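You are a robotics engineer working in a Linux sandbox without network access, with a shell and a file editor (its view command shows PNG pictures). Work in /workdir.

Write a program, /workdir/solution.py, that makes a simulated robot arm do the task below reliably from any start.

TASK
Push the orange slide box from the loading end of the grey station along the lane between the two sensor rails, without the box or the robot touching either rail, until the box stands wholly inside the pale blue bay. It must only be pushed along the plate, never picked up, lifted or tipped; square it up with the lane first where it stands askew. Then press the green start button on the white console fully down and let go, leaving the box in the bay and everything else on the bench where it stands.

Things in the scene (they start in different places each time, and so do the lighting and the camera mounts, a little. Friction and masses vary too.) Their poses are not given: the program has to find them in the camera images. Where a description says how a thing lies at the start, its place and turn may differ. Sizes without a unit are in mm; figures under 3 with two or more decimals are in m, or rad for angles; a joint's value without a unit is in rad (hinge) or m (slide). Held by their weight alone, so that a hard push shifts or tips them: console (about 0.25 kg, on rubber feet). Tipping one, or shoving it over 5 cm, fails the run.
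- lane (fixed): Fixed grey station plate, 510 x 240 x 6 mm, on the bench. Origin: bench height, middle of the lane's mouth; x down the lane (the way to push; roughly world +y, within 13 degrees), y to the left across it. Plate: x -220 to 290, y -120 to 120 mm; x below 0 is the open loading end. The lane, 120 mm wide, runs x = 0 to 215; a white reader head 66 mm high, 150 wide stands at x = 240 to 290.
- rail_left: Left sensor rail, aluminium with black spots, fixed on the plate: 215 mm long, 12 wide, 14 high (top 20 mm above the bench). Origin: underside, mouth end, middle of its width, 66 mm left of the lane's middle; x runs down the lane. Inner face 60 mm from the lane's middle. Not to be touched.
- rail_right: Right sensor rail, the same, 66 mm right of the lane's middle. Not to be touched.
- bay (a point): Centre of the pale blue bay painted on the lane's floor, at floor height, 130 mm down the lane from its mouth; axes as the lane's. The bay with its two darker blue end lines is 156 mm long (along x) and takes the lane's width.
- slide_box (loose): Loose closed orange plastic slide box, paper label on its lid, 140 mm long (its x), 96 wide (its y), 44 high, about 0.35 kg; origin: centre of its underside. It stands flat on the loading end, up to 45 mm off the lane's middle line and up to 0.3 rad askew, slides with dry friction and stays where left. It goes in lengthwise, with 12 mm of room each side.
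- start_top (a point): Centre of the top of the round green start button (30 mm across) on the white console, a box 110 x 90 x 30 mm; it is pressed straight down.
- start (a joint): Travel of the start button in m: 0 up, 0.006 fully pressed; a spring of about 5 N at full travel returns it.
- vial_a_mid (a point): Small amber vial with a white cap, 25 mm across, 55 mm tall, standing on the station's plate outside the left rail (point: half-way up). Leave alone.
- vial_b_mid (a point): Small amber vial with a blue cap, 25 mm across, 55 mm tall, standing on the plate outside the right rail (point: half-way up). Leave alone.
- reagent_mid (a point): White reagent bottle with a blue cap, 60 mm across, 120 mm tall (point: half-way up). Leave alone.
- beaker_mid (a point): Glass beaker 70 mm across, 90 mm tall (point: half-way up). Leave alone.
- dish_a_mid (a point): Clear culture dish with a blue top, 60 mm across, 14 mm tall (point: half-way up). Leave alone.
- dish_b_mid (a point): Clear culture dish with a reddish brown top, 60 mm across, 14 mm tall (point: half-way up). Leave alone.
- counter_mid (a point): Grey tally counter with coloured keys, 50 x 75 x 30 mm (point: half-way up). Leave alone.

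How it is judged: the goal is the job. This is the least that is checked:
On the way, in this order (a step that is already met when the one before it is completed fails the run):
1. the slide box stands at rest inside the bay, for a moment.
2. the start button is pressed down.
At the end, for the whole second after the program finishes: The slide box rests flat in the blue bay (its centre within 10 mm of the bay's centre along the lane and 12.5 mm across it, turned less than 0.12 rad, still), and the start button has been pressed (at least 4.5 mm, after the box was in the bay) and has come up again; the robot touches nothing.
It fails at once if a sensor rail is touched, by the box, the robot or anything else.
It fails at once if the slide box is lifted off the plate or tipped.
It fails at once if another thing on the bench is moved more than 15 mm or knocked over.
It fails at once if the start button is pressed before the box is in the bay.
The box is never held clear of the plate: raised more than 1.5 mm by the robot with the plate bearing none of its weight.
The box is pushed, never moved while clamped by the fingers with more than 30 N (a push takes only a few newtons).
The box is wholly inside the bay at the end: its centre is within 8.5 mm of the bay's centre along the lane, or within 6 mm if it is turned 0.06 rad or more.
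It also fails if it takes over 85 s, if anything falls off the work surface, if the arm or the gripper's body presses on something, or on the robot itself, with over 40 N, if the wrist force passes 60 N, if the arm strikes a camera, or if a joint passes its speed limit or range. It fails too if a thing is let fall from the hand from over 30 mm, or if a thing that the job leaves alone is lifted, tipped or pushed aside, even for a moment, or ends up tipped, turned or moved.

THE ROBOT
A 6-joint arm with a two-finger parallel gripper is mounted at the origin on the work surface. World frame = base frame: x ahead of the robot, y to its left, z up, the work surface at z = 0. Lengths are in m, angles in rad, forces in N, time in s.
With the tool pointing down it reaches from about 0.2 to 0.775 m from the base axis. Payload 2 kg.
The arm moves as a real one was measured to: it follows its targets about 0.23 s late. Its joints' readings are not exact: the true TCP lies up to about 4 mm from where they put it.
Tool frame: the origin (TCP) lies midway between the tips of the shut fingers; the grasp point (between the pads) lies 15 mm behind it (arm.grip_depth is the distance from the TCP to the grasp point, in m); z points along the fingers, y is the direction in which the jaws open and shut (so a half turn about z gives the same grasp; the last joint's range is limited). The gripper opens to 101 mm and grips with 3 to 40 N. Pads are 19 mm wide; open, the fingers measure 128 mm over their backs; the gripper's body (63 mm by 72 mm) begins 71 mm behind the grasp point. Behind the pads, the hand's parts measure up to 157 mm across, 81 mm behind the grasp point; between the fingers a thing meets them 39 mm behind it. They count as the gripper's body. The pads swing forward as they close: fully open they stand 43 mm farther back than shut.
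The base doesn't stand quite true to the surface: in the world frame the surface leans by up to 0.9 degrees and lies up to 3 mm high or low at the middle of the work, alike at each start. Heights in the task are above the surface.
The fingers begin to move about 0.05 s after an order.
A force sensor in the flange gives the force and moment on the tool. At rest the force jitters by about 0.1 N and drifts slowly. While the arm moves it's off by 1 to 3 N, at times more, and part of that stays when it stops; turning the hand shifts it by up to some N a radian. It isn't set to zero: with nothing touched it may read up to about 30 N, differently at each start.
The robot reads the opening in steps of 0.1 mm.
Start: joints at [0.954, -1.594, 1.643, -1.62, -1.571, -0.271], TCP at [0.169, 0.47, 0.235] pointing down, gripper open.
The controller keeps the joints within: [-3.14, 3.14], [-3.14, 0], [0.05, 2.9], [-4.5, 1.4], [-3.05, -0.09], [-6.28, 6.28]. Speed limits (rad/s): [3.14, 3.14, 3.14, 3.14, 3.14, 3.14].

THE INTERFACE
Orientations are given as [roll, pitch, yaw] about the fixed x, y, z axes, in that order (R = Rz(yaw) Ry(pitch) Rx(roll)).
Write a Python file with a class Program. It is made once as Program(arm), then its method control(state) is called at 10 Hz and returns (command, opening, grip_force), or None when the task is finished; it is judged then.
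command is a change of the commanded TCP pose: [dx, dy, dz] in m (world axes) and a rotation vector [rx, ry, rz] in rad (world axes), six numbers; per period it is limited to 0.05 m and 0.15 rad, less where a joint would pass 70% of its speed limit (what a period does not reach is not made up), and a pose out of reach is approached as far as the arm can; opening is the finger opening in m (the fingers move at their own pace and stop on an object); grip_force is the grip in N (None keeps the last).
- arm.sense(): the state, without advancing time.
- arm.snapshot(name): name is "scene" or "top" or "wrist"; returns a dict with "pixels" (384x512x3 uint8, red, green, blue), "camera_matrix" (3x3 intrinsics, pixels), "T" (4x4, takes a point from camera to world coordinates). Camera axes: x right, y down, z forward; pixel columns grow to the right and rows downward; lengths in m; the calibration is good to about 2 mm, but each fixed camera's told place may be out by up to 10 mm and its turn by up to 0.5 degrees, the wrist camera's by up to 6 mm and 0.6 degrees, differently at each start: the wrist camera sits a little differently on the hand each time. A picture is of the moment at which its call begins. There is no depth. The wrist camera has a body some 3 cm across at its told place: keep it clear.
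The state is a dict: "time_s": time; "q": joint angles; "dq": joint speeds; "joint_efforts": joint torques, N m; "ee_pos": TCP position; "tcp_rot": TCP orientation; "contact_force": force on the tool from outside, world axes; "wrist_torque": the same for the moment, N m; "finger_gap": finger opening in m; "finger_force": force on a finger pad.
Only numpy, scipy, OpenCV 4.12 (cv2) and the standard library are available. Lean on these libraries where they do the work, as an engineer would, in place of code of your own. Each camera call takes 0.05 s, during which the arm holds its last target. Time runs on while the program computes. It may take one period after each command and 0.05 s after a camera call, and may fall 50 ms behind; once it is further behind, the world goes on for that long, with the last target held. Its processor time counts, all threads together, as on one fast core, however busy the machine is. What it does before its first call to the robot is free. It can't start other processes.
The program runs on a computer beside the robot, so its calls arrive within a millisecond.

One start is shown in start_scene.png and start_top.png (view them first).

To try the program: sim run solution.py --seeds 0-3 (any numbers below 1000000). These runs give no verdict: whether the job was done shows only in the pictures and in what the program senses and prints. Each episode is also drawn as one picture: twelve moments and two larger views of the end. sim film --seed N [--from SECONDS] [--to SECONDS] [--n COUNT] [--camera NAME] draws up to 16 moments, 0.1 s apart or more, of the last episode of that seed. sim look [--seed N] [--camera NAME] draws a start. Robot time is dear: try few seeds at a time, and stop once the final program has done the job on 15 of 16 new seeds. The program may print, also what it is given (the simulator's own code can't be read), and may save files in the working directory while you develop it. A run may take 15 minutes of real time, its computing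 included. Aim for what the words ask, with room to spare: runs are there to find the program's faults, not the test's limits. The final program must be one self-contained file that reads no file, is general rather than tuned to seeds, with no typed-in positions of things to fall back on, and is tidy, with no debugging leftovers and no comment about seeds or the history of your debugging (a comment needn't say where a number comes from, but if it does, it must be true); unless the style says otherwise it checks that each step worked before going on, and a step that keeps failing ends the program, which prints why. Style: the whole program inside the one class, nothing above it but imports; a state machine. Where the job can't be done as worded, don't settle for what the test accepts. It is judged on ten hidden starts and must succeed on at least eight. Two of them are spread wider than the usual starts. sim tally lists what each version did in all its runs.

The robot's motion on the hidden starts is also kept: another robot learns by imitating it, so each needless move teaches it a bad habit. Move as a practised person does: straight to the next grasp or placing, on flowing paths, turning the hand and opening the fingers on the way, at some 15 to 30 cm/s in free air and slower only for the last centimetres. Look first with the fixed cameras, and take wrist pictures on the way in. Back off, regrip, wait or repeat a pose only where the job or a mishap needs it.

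View /workdir/start_scene.png

View /workdir/start_top.png

```bash
cd /workdir; ls -la; sim --help; sim run --help; sim look --help; sim film --help; nproc; python3 -c "import cv2,scipy;print(cv2.__version__)"
```

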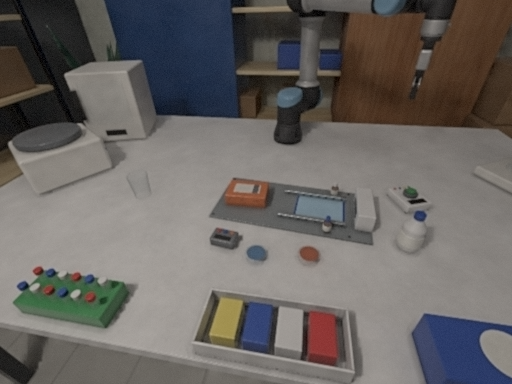

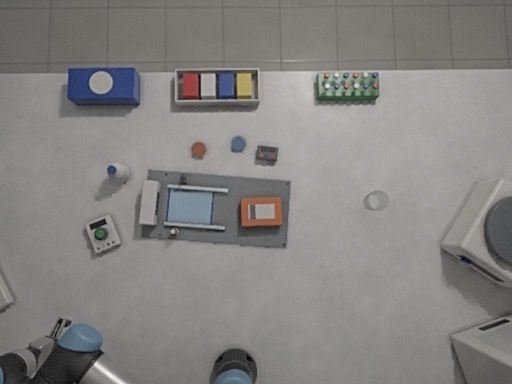

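```text
total 500
drwxr-xr-x  3 agent agent   4096 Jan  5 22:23 .
drwxr-xr-x 23 root  root    4096 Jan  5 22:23 ..
drwxr-xr-x  2 agent agent   4096 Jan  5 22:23 pics
-rw-r--r--  1 agent agent 252572 Jan  1  1970 start_scene.png
-rw-r--r--  1 agent agent 245371 Jan  1  1970 start_top.png
usage: sim [-h] {run,look,film,tally} ...

positional arguments:
  {run,look,film,tally}

options:
  -h, --help            show this help message and exit
usage: sim run [-h] [--seeds SEEDS] [--film] program

positional arguments:
  program

options:
  -h, --help     show this help message and exit
  --seeds SEEDS
  --film
usage: sim look [-h] [--seed SEED] [--camera CAMERA]

options:
  -h, --help       show this help message and exit
  --seed SEED
  --camera CAMERA
usage: sim film [-h] [--seed SEED] [--from START] [--to STOP] [--n N]
                [--camera CAMERA]

options:
  -h, --help       show this help message and exit
  --seed SEED
  --from START
  --to STOP
  --n N
  --camera CAMERA
4
4.12.0
```

```bash
cd /workdir; for s in 1 2 3; do sim look --seed $s; done; sim look --seed 1 --camera wrist; ls pics; python3 -c "
import cv2,glob
for f in glob.glob('pics/*'): print(f,cv2.imread(f).shape)"; pip list 2>/dev/null
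```

```text
picture: /workdir/pics/look_1.png
picture: /workdir/pics/look_2.png
picture: /workdir/pics/look_3.png
picture: /workdir/pics/look_4.png
look_1.png
look_2.png
look_3.png
look_4.png
pics/look_4.png (384, 512, 3)
pics/look_3.png (384, 512, 3)
pics/look_1.png (384, 512, 3)
pics/look_2.png (384, 512, 3)
```

```bash
cd /workdir; mkdir -p data; cat > grab.py <<'E'
import numpy as np, pickle, time
class Program:
    def __init__(s, arm):
        s.arm=arm
    def control(s, st):
        d={n:s.arm.snapshot(n) for n in ('scene','top','wrist')}
        d['st']=st
        np.set_printoptions(precision=4,suppress=True)
        print(st, s.arm.grip_depth)
        for n in ('scene','top','wrist'): print(n,d[n]['camera_matrix'],d[n]['T'])
        pickle.dump(d,open('data/g_%d.pkl'%int(abs(d['top']['T'][0,3])*1e7),'wb'))
        return None
E
sim run grab.py --seeds 0-1; ls data pics
```

```bash
cd /workdir; python3 -c "
import cv2,numpy as np
a=[cv2.imread('pics/look_%d.png'%i) for i in (1,2,3,4)]
cv2.imwrite('v.png',np.vstack([np.hstack(a[:2]),np.hstack(a[2:])]))"
```

View /workdir/v.png

```text
seed 0: ran (1.45 s)
  peaks (forces smoothed over 0.04 s; joint_speed as a share of its limit): {'wrist_N': 0.02, 'joint_speed': 0.0}
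  printed:
    {'time_s': 0.0, 'q': array([ 0.9537, -1.5939,  1.6434, -1.6203, -1.5708, -0.2714]), 'dq': array([ 0.0009, -0.0005, -0.0014, -0.0008, -0.0013, -0.0002]), 'joint_efforts': array([ -0.2804, -20.8969, -22.5203,  -2.481 ,  -0.0322,   0.0257]), 'ee_pos': array([0.1695, 0.4704, 0.235 ]), 'tcp_rot': array([-3.1416,  0.    ,  1.225 ]), 'contact_force': array([  9.1796,  17.8122, -29.8463]), 'wrist_torque': array([ 0.4443, -0.5464, -0.1883]), 'finger_force': 0.0, 'finger_gap': 0.1008} 0.015
    scene [[258.1335   0.     257.1401]
     [  0.     258.1335 187.0204]
     [  0.       0.       1.    ]] [[-0.1889  0.5772 -0.7945  1.2661]
     [ 0.982   0.1179 -0.1478  0.0701]
     [ 0.0084 -0.808  -0.5891  0.5681]
     [ 0.      0.      0.      1.    ]]
    top [[401.7428   0.     250.8106]
     [  0.     401.7428 190.9575]
     [  0.       0.       1.    ]] [[ 0.0082 -0.996   0.0892  0.4724]
     [-1.     -0.0086 -0.0031 -0.0476]
     [ 0.0038 -0.0892 -0.996   1.4251]
     [ 0.      0.      0.      1.    ]]
    wrist [[419.0375   0.     252.5669]
     [  0.     419.0375 194.3086]
     [  0.       0.       1.    ]] [[ 0.9407 -0.3063 -0.1457  0.2032]
     [-0.3391 -0.8516 -0.3998  0.5641]
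     [-0.0016  0.4255 -0.905   0.4082]
     [ 0.      0.      0.      1.    ]]
seed 1: ran (1.45 s)
  peaks (forces smoothed over 0.04 s; joint_speed as a share of its limit): {'wrist_N': 0.02, 'joint_speed': 0.0}
  printed:
    {'time_s': 0.0, 'q': array([ 0.9537, -1.5939,  1.6434, -1.6203, -1.5708, -0.2713]), 'dq': array([-0.0001,  0.0002, -0.0011, -0.0003,  0.0017,  0.0011]), 'joint_efforts': array([ -0.2665, -20.9811, -22.4885,  -2.4715,   0.0387,   0.0598]), 'ee_pos': array([0.1695, 0.4704, 0.235 ]), 'tcp_rot': array([-3.1416, -0.    ,  1.225 ]), 'contact_force': array([  2.6992, -16.8604,  -7.693 ]), 'wrist_torque': array([-0.179 ,  0.0696, -0.1989]), 'finger_force': 0.0, 'finger_gap': 0.1008} 0.015
    scene [[258.1335   0.     257.1401]
     [  0.     258.1335 187.0204]
     [  0.       0.       1.    ]] [[-0.2174  0.6069 -0.7645  1.252 ]
     [ 0.976   0.1223 -0.1804  0.0921]
     [-0.0159 -0.7853 -0.6189  0.5648]
     [ 0.      0.      0.      1.    ]]
    top [[401.7428   0.     250.8106]
     [  0.     401.7428 190.9575]
     [  0.       0.       1.    ]] [[ 0.0147 -0.9956  0.093   0.4666]
     [-0.9996 -0.0167 -0.0212 -0.0255]
     [ 0.0226 -0.0926 -0.9954  1.4038]
     [ 0.      0.      0.      1.    ]]
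    wrist [[419.0375   0.     252.5669]
     [  0.     419.0375 194.3086]
     [  0.       0.       1.    ]] [[ 0.9407 -0.3063 -0.1457  0.2032]
     [-0.3391 -0.8516 -0.3998  0.5641]
     [-0.0016  0.4255 -0.905   0.4082]
     [ 0.      0.      0.      1.    ]]
2 run
data:
g_4665971.pkl
g_4724460.pkl

pics:
look_1.png
look_2.png
look_3.png
look_4.png
```

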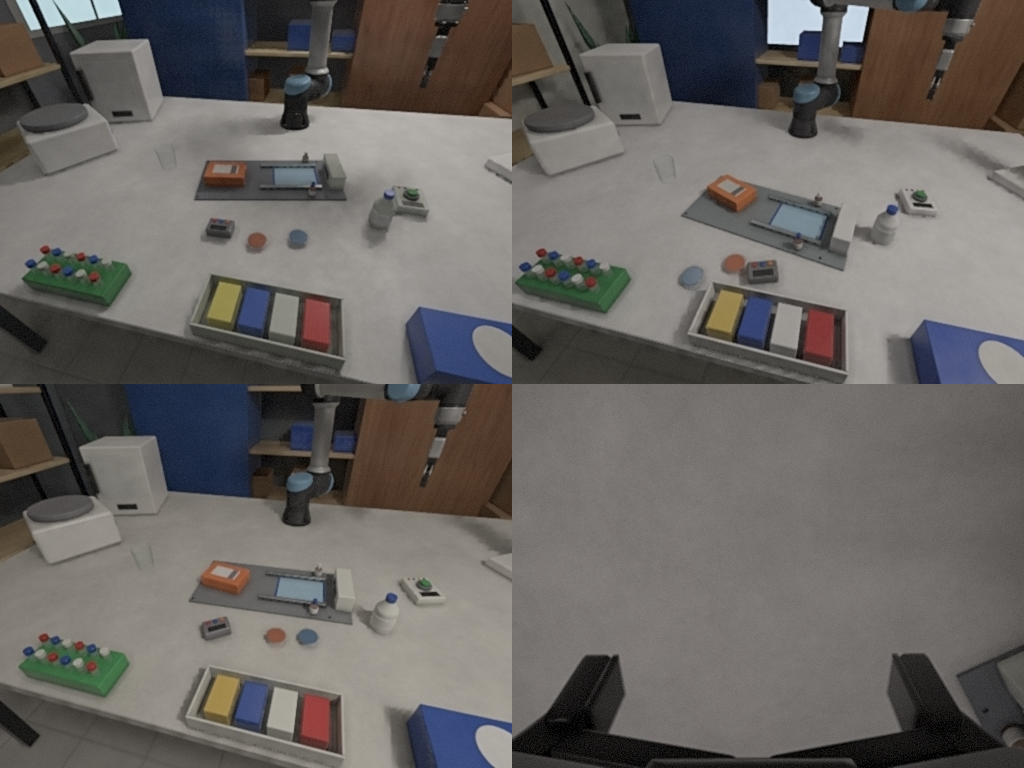

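```bash
cd /workdir; mkdir -p tops; for s in $(seq 0 23); do f=$(sim look --seed $s --camera top | cut -d' ' -f2); cp $f tops/$s.png; done; python3 -c "
import cv2,numpy as np
a=[cv2.imread('tops/%d.png'%i)[90:310,30:370] for i in range(24)]
cv2.imwrite('v.png',np.vstack([np.hstack(a[i:i+4]) for i in range(0,24,4)]))
cv2.imwrite('v2.png',cv2.resize(cv2.imread('tops/0.png')[120:280,70:310],None,fx=5,fy=5,interpolation=cv2.INTER_CUBIC))"
```

View /workdir/v.png

View /workdir/v2.png

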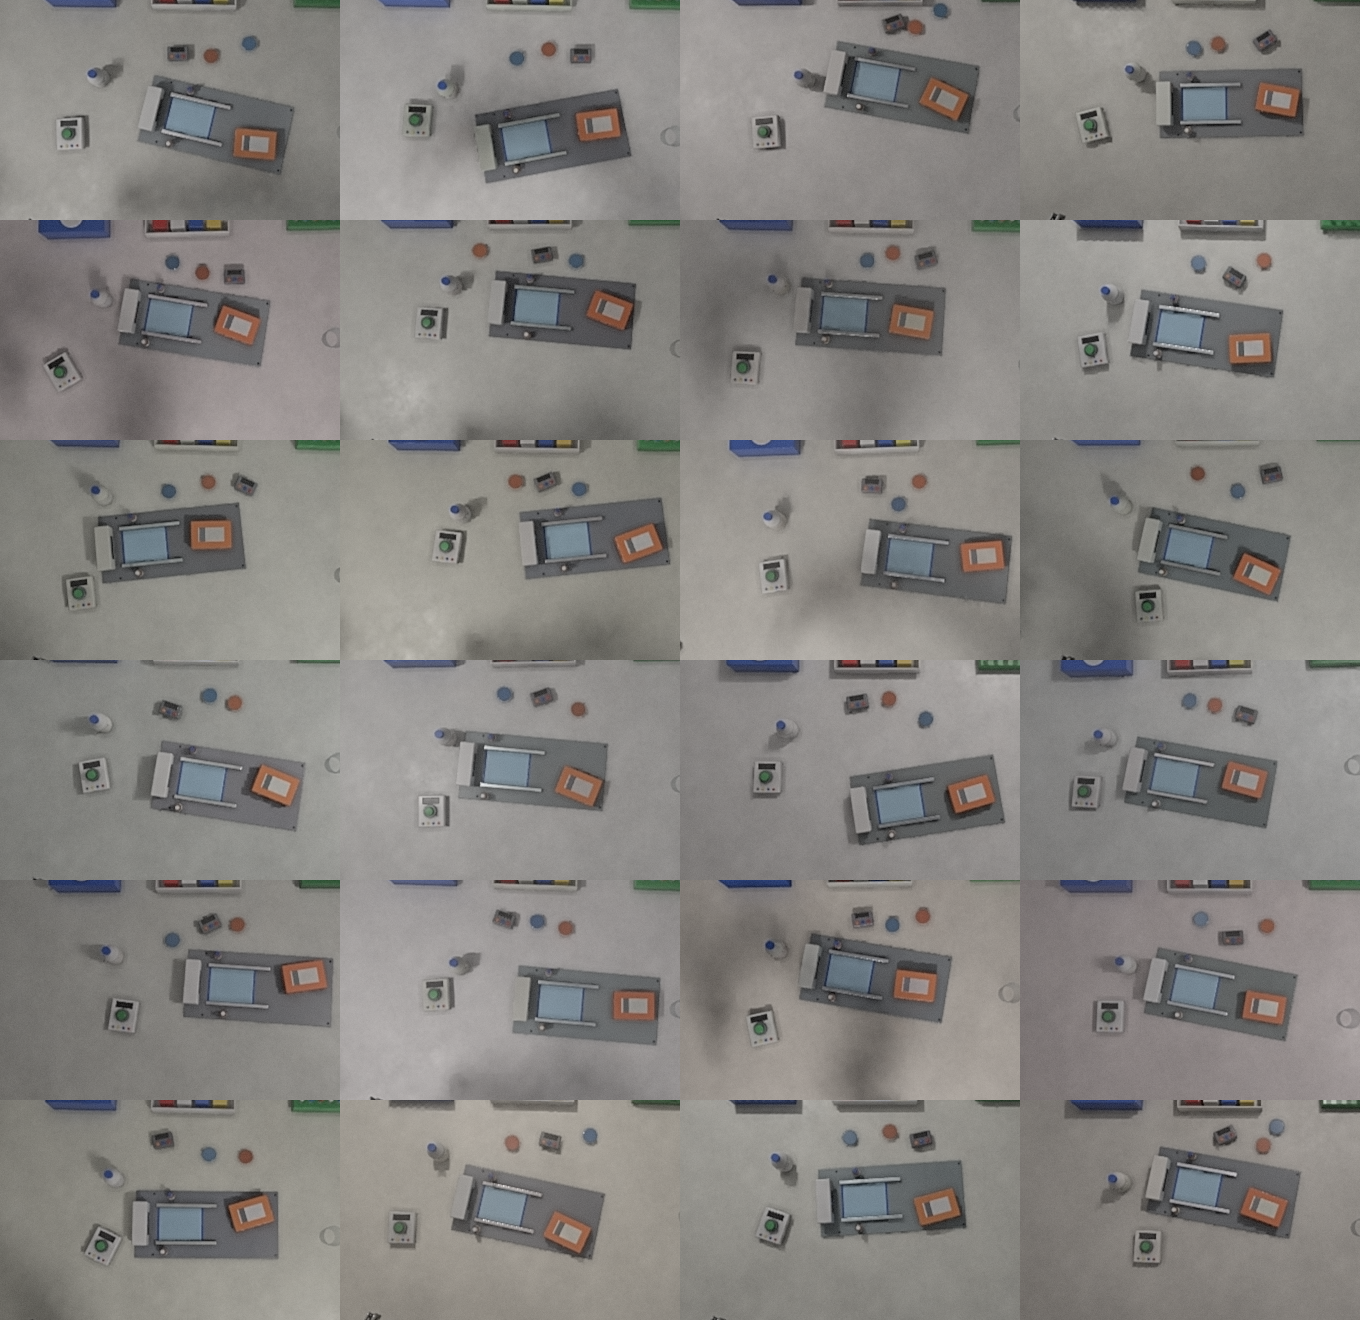

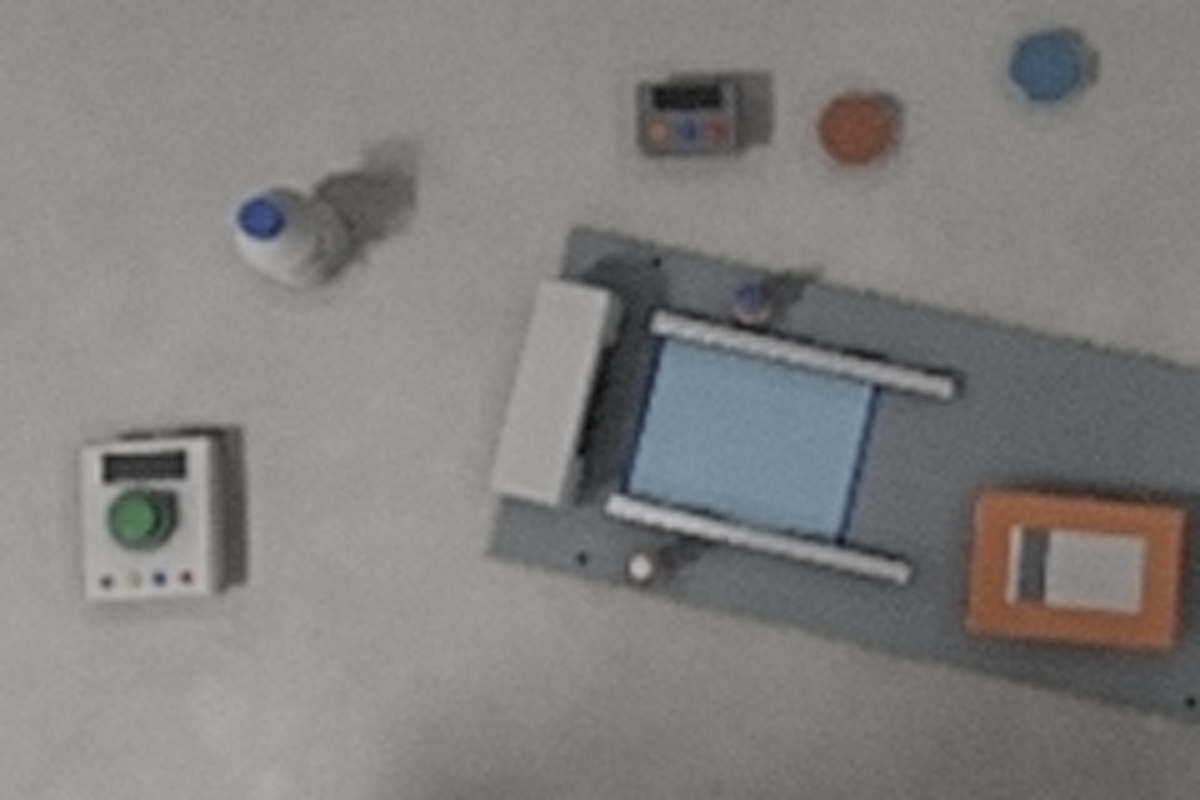

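```bash
cd /workdir; cat > explore.py <<'E'
import numpy as np, pickle, cv2
from scipy.spatial.transform import Rotation as Rot
class Program:
    def __init__(s, arm):
        s.arm=arm; s.g=s.run(); s.log=[]; s.pics=[]; s.open=0.101; s.tag=''
    def control(s, st):
        s.st=st
        try: c=next(s.g)
        except StopIteration:
            pickle.dump((s.log,s.pics),open('data/e_%d.pkl'%int(abs(s.pics[0]['T'][0,3])*1e7),'wb')); return None
        s.log.append(dict(st,cmd=s.p.copy(),tag=s.tag))
        return c,s.open,20
    def snap(s,n='wrist'):
        st=s.arm.sense(); d=s.arm.snapshot(n); d['st']=st; d['tag']=s.tag; d['name']=n; s.pics.append(d); return d
    def move(s,q,T,snap=0):
        p0=s.p.copy(); n=int(T*10)
        for i in range(1,n+1):
            u=i/n; p=p0+(np.array(q)-p0)*(3*u*u-2*u**3); d=p-s.p; s.p=p
            if snap and i%snap==0: s.snap()
            yield [*d[:3],0,0,d[3]]
    def touch(s,v,F,zmin):
        yield from s.move(s.p,0.6); f0=s.st['contact_force'][2]
        while s.st['contact_force'][2]-f0<F and s.p[2]>zmin:
            yield from s.move(s.p-[0,0,v/10,0],0.1)
        yield from s.move(s.p,0.6)
        s.snap()
    def run(s):
        s.p=np.r_[s.st['ee_pos'],s.st['tcp_rot'][2]]
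        t=s.snap('top'); s.snap('scene'); s.snap()
        im=t['pixels'].astype(float); r,g,b=im.transpose(2,0,1); S=r+g+b+10
        def blob(m,z,amin,amax):
            m=m.astype(np.uint8); m[:115]=0; m[315:]=0
            n,l,stt,c=cv2.connectedComponentsWithStats(m); i=1+np.argmax(stt[1:,4])
            v,u=np.nonzero(l==i); d=(t['T'][:3,:3]@np.linalg.inv(t['camera_matrix'])@np.array([u,v,np.ones_like(u)])).T
            P=t['T'][:3,3]+d*((z-t['T'][2,3])/d[:,2:]); w,V=np.linalg.eigh(np.cov(P[:,:2].T)); e=V[:,1]*np.sign(V[1,1])
            return P.mean(0)[:2],np.arctan2(e[1],e[0])
        box,a=blob((r-b)/S>.18,.05,0,0); bay,la=blob((b-r)/S>.06,.006,0,0); bt,_=blob((g-np.maximum(r,b))/S>.08,.04,0,0)
        print(box,a,bay,la,bt)
        e=np.array([np.cos(a),np.sin(a)]); n=np.array([-e[1],e[0]])
        s.tag='fly'
        yield from s.move([*(box+n*.09),.12,a-np.pi/2],3,2)
        s.tag='side'
        yield from s.move([*(box+n*.09),0.0,a-np.pi/2],1.2,3)
        yield from s.move(s.p,.5,5)
        s.tag='round'; s.open=.06
        yield from s.move([*(box+n*.09-e*.12),0.025,a-np.pi/4],1,2)
        yield from s.move([*(box-e*.11),0.025,a],1,3)
        yield from s.move(s.p,.5,5); s.snap('top'); s.snap('scene')
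        yield from s.move([*(box-e*.17),0.025,a],1,5)
        for o,z in ((0,.012),(.06,.002),(.09,-.012)):
            s.open=o; s.tag='touch%g'%o
            yield from s.move(s.p,1,3)
            yield from s.move([*s.p[:2],z,a],.6)
            yield from s.touch(.006,3,-.05)
            yield from s.move(s.p+[0,0,.01,0],.5)
        s.tag='tobtn'
        yield from s.move([*s.p[:2],.15,a],1); s.open=0
        yield from s.move([*bt,.15,a],3,3)
        yield from s.move([*bt,.07,a],1,3)
        yield from s.move(s.p,.5,5)
E
sim run explore.py --seeds 0; ls data
python3 -c "
import pickle,glob,cv2,numpy as np
np.set_printoptions(precision=4,suppress=True,linewidth=160)
log,pics=pickle.load(open(glob.glob('data/e_*')[0],'rb'))
print(len(pics))
for i,l in enumerate(log):
  if i<45 or (l['tag'].startswith('touch') and max(x['contact_force'][2] for x in log[max(0,i):i+3])-log[80]['contact_force'][2]>2): print(round(l['time_s'],2),l['tag'],l['cmd'],l['ee_pos'],l['contact_force']-log[0]['contact_force'],l['finger_gap'])
a=[cv2.putText(cv2.resize(p['pixels'][...,::-1],(256,192)),str(i),(5,20),0,.6,(0,255,255),2) for i,p in enumerate(pics)]
a+=[a[0]*0]*(-len(a)%7)
cv2.imwrite('v.png',np.vstack([np.hstack(a[i:i+7]) for i in range(0,len(a),7)]))"
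```

View /workdir/v.png

```text
seed 0: ran (33.3 s)
  peaks (forces smoothed over 0.04 s; joint_speed as a share of its limit): {'wrist_N': 34.28, 'joint_speed': 0.38}
  printed:
    [ 0.45234625 -0.16888325] 1.5291917881445014 [0.53916858 0.0584626 ] 1.354537151625732 [0.48245546 0.47393862]
seed 0 drawn, picture: /workdir/pics/film_3_0.png
1 run
e_4724460.pkl
g_4665971.pkl
g_4724460.pkl
62
0.0 fly [0.1701 0.4683 0.2346 1.2209] [0.1695 0.4704 0.235 ] [0. 0. 0.] 0.1008
0.25 fly [0.1719 0.4623 0.2335 1.2089] [0.1695 0.4703 0.235 ] [-0.0942 -0.0994  0.0189] 0.1008
0.4 fly [0.1749 0.4526 0.2318 1.1896] [0.1698 0.4691 0.2347] [-0.3492  0.2363  0.4093] 0.1008
0.5 fly [0.1788 0.4395 0.2294 1.1635] [0.1707 0.4664 0.2342] [-0.24    0.4962  0.1199] 0.1008
0.65 fly [0.1838 0.4233 0.2265 1.1312] [0.1732 0.4583 0.2329] [-0.311   1.2944  0.3147] 0.1008
0.75 fly [0.1895 0.4043 0.223  1.0933] [0.1757 0.4504 0.2314] [-1.1797  0.1528  0.7594] 0.1008
0.9 fly [0.1961 0.3827 0.2191 1.0503] [0.1808 0.4341 0.2286] [-0.3932  0.096  -0.2546] 0.1008
1.0 fly [0.2033 0.3589 0.2148 1.0029] [0.1848 0.4213 0.2264] [ 0.3603  0.9051 -0.732 ] 0.1008
1.15 fly [0.2111 0.3331 0.2101 0.9514] [0.1921 0.3979 0.2222] [ 0.9873  0.4429 -0.0727] 0.1008
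1.25 fly [0.2195 0.3056 0.2052 0.8967] [0.1975 0.3809 0.2192] [0.0961 0.5974 0.1621] 0.1008
1.4 fly [0.2283 0.2767 0.1999 0.839 ] [0.2065 0.3517 0.214 ] [ 0.8816  1.8107 -0.6234] 0.1008
1.5 fly [0.2374 0.2467 0.1945 0.7792] [0.2129 0.3315 0.2105] [ 1.2859  1.596  -0.0201] 0.1008
1.65 fly [0.2468 0.2158 0.1889 0.7176] [0.2233 0.2978 0.2044] [1.6875 0.9581 0.9994] 0.1008
1.75 fly [0.2563 0.1843 0.1832 0.655 ] [0.2303 0.2753 0.2004] [ 1.4377  1.1287 -0.5137] 0.1008
1.9 fly [0.2659 0.1526 0.1775 0.5917] [0.2416 0.2387 0.1937] [ 2.4277 -0.6894  0.0078] 0.1008
2.0 fly [0.2756 0.1209 0.1717 0.5285] [0.249  0.2148 0.1893] [ 1.9459 -0.5743  0.3505] 0.1008
2.15 fly [0.2851 0.0894 0.1661 0.4658] [0.2607 0.1767 0.1822] [ 1.4781  0.0139 -0.6472] 0.1008
2.25 fly [0.2945 0.0586 0.1605 0.4043] [0.2683 0.1523 0.1777] [ 2.849  -0.834   1.1124] 0.1008
2.4 fly [0.3036 0.0285 0.155  0.3444] [0.2799 0.1141 0.1706] [ 2.7244 -1.4443 -0.9327] 0.1008
2.5 fly [ 0.3124 -0.0004  0.1498  0.2868] [0.2873 0.09   0.1662] [ 2.1156 -1.4327 -0.3855] 0.1008
2.65 fly [ 0.3207 -0.0279  0.1448  0.232 ] [0.2985 0.0528 0.1594] [ 3.538  -1.9994  0.0555] 0.1008
2.75 fly [ 0.3286 -0.0537  0.1402  0.1806] [0.3055 0.0297 0.1553] [ 3.7841 -0.6893 -1.3249] 0.1008
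2.9 fly [ 0.3358 -0.0775  0.1359  0.1331] [ 0.3158 -0.0052  0.149 ] [ 3.9956 -3.3038  0.3931] 0.1008
3.0 fly [ 0.3424 -0.099   0.132   0.0901] [ 0.322  -0.0263  0.1452] [ 2.6072 -4.4681  0.5577] 0.1008
3.15 fly [ 0.3481 -0.1181  0.1285  0.0522] [ 0.3312 -0.0574  0.1396] [ 3.9595 -2.8522 -0.6334] 0.1008
3.25 fly [ 0.353  -0.1343  0.1256  0.0199] [ 0.3365 -0.0757  0.1364] [ 3.7884 -3.4281  0.5001] 0.1008
3.4 fly [ 0.357  -0.1473  0.1232 -0.0061] [ 0.344  -0.1017  0.1317] [ 3.0274 -4.0332  0.5168] 0.1008
3.5 fly [ 0.36   -0.157   0.1215 -0.0255] [ 0.3483 -0.1162  0.1291] [ 4.3862 -2.9514 -0.8799] 0.1008
3.65 fly [ 0.3618 -0.1631  0.1204 -0.0375] [ 0.3538 -0.1354  0.1255] [ 3.2492 -3.8329 -0.6383] 0.1008
3.75 fly [ 0.3624 -0.1651  0.12   -0.0416] [ 0.3567 -0.1452  0.1237] [ 3.8168 -3.8054 -0.6044] 0.1008
3.9 side [ 0.3624 -0.1651  0.1176 -0.0416] [ 0.3599 -0.1564  0.1216] [ 4.059  -4.5784 -0.8166] 0.1008
4.0 side [ 0.3624 -0.1651  0.1111 -0.0416] [ 0.3612 -0.1608  0.1208] [ 3.1169 -3.5512 -0.1221] 0.1008
4.1 side [ 0.3624 -0.1651  0.1012 -0.0416] [ 0.3619 -0.1632  0.1194] [ 3.8931 -4.2749  0.2101] 0.1008
4.25 side [ 0.3624 -0.1651  0.0889 -0.0416] [ 0.3623 -0.1645  0.1145] [ 4.1161 -4.4542  0.7173] 0.1008
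4.35 side [ 0.3624 -0.1651  0.0749 -0.0416] [ 0.3625 -0.165   0.1092] [ 3.7943 -4.7545 -0.1722] 0.1008
4.45 side [ 0.3624 -0.1651  0.06   -0.0416] [ 0.3626 -0.1652  0.1006] [ 4.3201 -3.6911 -0.1553] 0.1008
4.6 side [ 0.3624 -0.1651  0.0451 -0.0416] [ 0.3626 -0.1653  0.0849] [ 4.2791 -3.6974  0.2381] 0.1008
4.7 side [ 0.3624 -0.1651  0.0311 -0.0416] [ 0.3627 -0.1654  0.0742] [ 3.5328 -4.8085  0.781 ] 0.1008
4.8 side [ 0.3624 -0.1651  0.0188 -0.0416] [ 0.3628 -0.1655  0.0614] [ 3.5343 -4.4549 -0.3423] 0.1008
4.95 side [ 0.3624 -0.1651  0.0089 -0.0416] [ 0.3627 -0.1653  0.0426] [ 4.1933 -3.9303 -0.063 ] 0.1008
5.05 side [ 0.3624 -0.1651  0.0024 -0.0416] [ 0.3627 -0.1654  0.0319] [ 3.8001 -4.497  -0.0106] 0.1008
5.15 side [ 0.3624 -0.1651  0.     -0.0416] [ 0.3627 -0.1654  0.0215] [ 2.3322 -4.6556 -1.0012] 0.1008
5.3 side [ 0.3624 -0.1651  0.     -0.0416] [ 0.3625 -0.1652  0.0094] [ 4.4283 -4.224  -0.6717] 0.1008
5.4 side [ 0.3624 -0.1651  0.     -0.0416] [ 0.3624 -0.1651  0.0047] [ 3.4871 -3.64   -0.7428] 0.1008
5.5 side [ 0.3624 -0.1651  0.     -0.0416] [ 0.3624 -0.1651  0.0022] [ 3.4794 -4.4676 -0.2531] 0.1008
13.65 touch0 [ 0.4453 -0.3387  0.0036  1.5292] [ 0.4453 -0.3387  0.0056] [-1.8572  0.1919  0.0211] -0.0
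13.75 touch0 [ 0.4453 -0.3387  0.003   1.5292] [ 0.4453 -0.3387  0.0049] [-1.8204  0.1255  0.2252] -0.0
13.85 touch0 [ 0.4453 -0.3387  0.003   1.5292] [ 0.4454 -0.3387  0.0046] [-4.5984  4.3333 12.2683] 0.000105
13.95 touch0 [ 0.4453 -0.3387  0.003   1.5292] [ 0.4454 -0.3388  0.0046] [-8.0054  8.123  22.2828] 0.000105
14.05 touch0 [ 0.4453 -0.3387  0.003   1.5292] [ 0.4455 -0.3388  0.0045] [-9.6751 10.1614 27.3004] 0.000105
14.15 touch0 [ 0.4453 -0.3387  0.003   1.5292] [ 0.4455 -0.3389  0.0045] [-10.3305  11.1498  29.6732] 0.000105
14.25 touch0 [ 0.4453 -0.3387  0.003   1.5292] [ 0.4455 -0.3388  0.0045] [-10.687   11.3226  30.8272] 0.000105
14.35 touch0 [ 0.4453 -0.3387  0.003   1.5292] [ 0.4455 -0.3388  0.0045] [-10.7692  11.3431  31.1851] 0.000105
14.45 touch0 [ 0.4453 -0.3387  0.004   1.5292] [ 0.4455 -0.3388  0.0045] [-10.9659  11.435   31.2675] 0.000105
14.6 touch0 [ 0.4453 -0.3387  0.0065  1.5292] [ 0.4455 -0.3388  0.0045] [-10.2491  11.3123  29.8223] 0.000105
14.7 touch0 [ 0.4453 -0.3387  0.0095  1.5292] [ 0.4455 -0.3388  0.0046] [-6.9069  6.9394 17.9114] 0.000105
18.75 touch0.06 [ 0.4453 -0.3387 -0.007   1.5292] [ 0.4453 -0.3387 -0.0051] [-1.6475  0.0342  0.1695] 0.059955
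18.85 touch0.06 [ 0.4453 -0.3387 -0.0076  1.5292] [ 0.4453 -0.3387 -0.0057] [-1.6489  0.1637  0.1418] 0.059955
18.95 touch0.06 [ 0.4453 -0.3387 -0.0076  1.5292] [ 0.4453 -0.3388 -0.0062] [-1.8579  1.6533  5.2625] 0.06006
19.05 touch0.06 [ 0.4453 -0.3387 -0.0076  1.5292] [ 0.4454 -0.3388 -0.0064] [-4.0482  5.0577 15.2027] 0.060165
19.15 touch0.06 [ 0.4453 -0.3387 -0.0076  1.5292] [ 0.4454 -0.3388 -0.0064] [-5.2538  7.0735 20.0845] 0.060165
19.25 touch0.06 [ 0.4453 -0.3387 -0.0076  1.5292] [ 0.4455 -0.3388 -0.0065] [-6.1154  8.0981 22.3505] 0.060270000000000004
19.35 touch0.06 [ 0.4453 -0.3387 -0.0076  1.5292] [ 0.4455 -0.3388 -0.0065] [-6.394   8.4271 23.2094] 0.060270000000000004
19.45 touch0.06 [ 0.4453 -0.3387 -0.0076  1.5292] [ 0.4455 -0.3388 -0.0065] [-6.7004  8.5575 23.7897] 0.060270000000000004
19.55 touch0.06 [ 0.4453 -0.3387 -0.0066  1.5292] [ 0.4455 -0.3388 -0.0065] [-6.6612  8.5213 23.5374] 0.060270000000000004
19.7 touch0.06 [ 0.4453 -0.3387 -0.0041  1.5292] [ 0.4455 -0.3388 -0.0065] [-6.1063  8.1553 21.9202] 0.060270000000000004
19.8 touch0.06 [ 0.4453 -0.3387 -0.0011  1.5292] [ 0.4454 -0.3388 -0.0063] [-3.9793  4.7953 11.1179] 0.060270000000000004
24.45 touch0.09 [ 0.4453 -0.3387 -0.0246  1.5292] [ 0.4453 -0.3387 -0.0227] [-1.5875 -0.2716  0.175 ] 0.08998500000000001
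24.55 touch0.09 [ 0.4453 -0.3387 -0.0252  1.5292] [ 0.4453 -0.3387 -0.0233] [-1.3847  0.0709  0.0902] 0.08998500000000001
24.65 touch0.09 [ 0.4453 -0.3387 -0.0252  1.5292] [ 0.4453 -0.3387 -0.0237] [-3.1907  3.2255  8.9373] 0.09009
24.75 touch0.09 [ 0.4453 -0.3387 -0.0252  1.5292] [ 0.4454 -0.3388 -0.0239] [-5.2023  6.6413 18.0736] 0.09009
24.85 touch0.09 [ 0.4453 -0.3387 -0.0252  1.5292] [ 0.4454 -0.3388 -0.0239] [-6.2868  8.5592 22.9535] 0.090195
24.95 touch0.09 [ 0.4453 -0.3387 -0.0252  1.5292] [ 0.4454 -0.3389 -0.024 ] [-6.5706  9.3465 25.0776] 0.090195
25.05 touch0.09 [ 0.4453 -0.3387 -0.0252  1.5292] [ 0.4454 -0.3388 -0.024 ] [-6.8097  9.7837 26.1246] 0.090195
25.15 touch0.09 [ 0.4453 -0.3387 -0.0252  1.5292] [ 0.4454 -0.3388 -0.024 ] [-7.0829  9.9655 26.3565] 0.090195
25.25 touch0.09 [ 0.4453 -0.3387 -0.0242  1.5292] [ 0.4454 -0.3388 -0.024 ] [-7.0737  9.9303 26.6045] 0.090195
25.4 touch0.09 [ 0.4453 -0.3387 -0.0217  1.5292] [ 0.4455 -0.3388 -0.024 ] [-6.8726  9.3507 25.1654] 0.090195
25.5 touch0.09 [ 0.4453 -0.3387 -0.0187  1.5292] [ 0.4454 -0.3387 -0.0239] [-4.694   5.8718 13.5094] 0.090195
```

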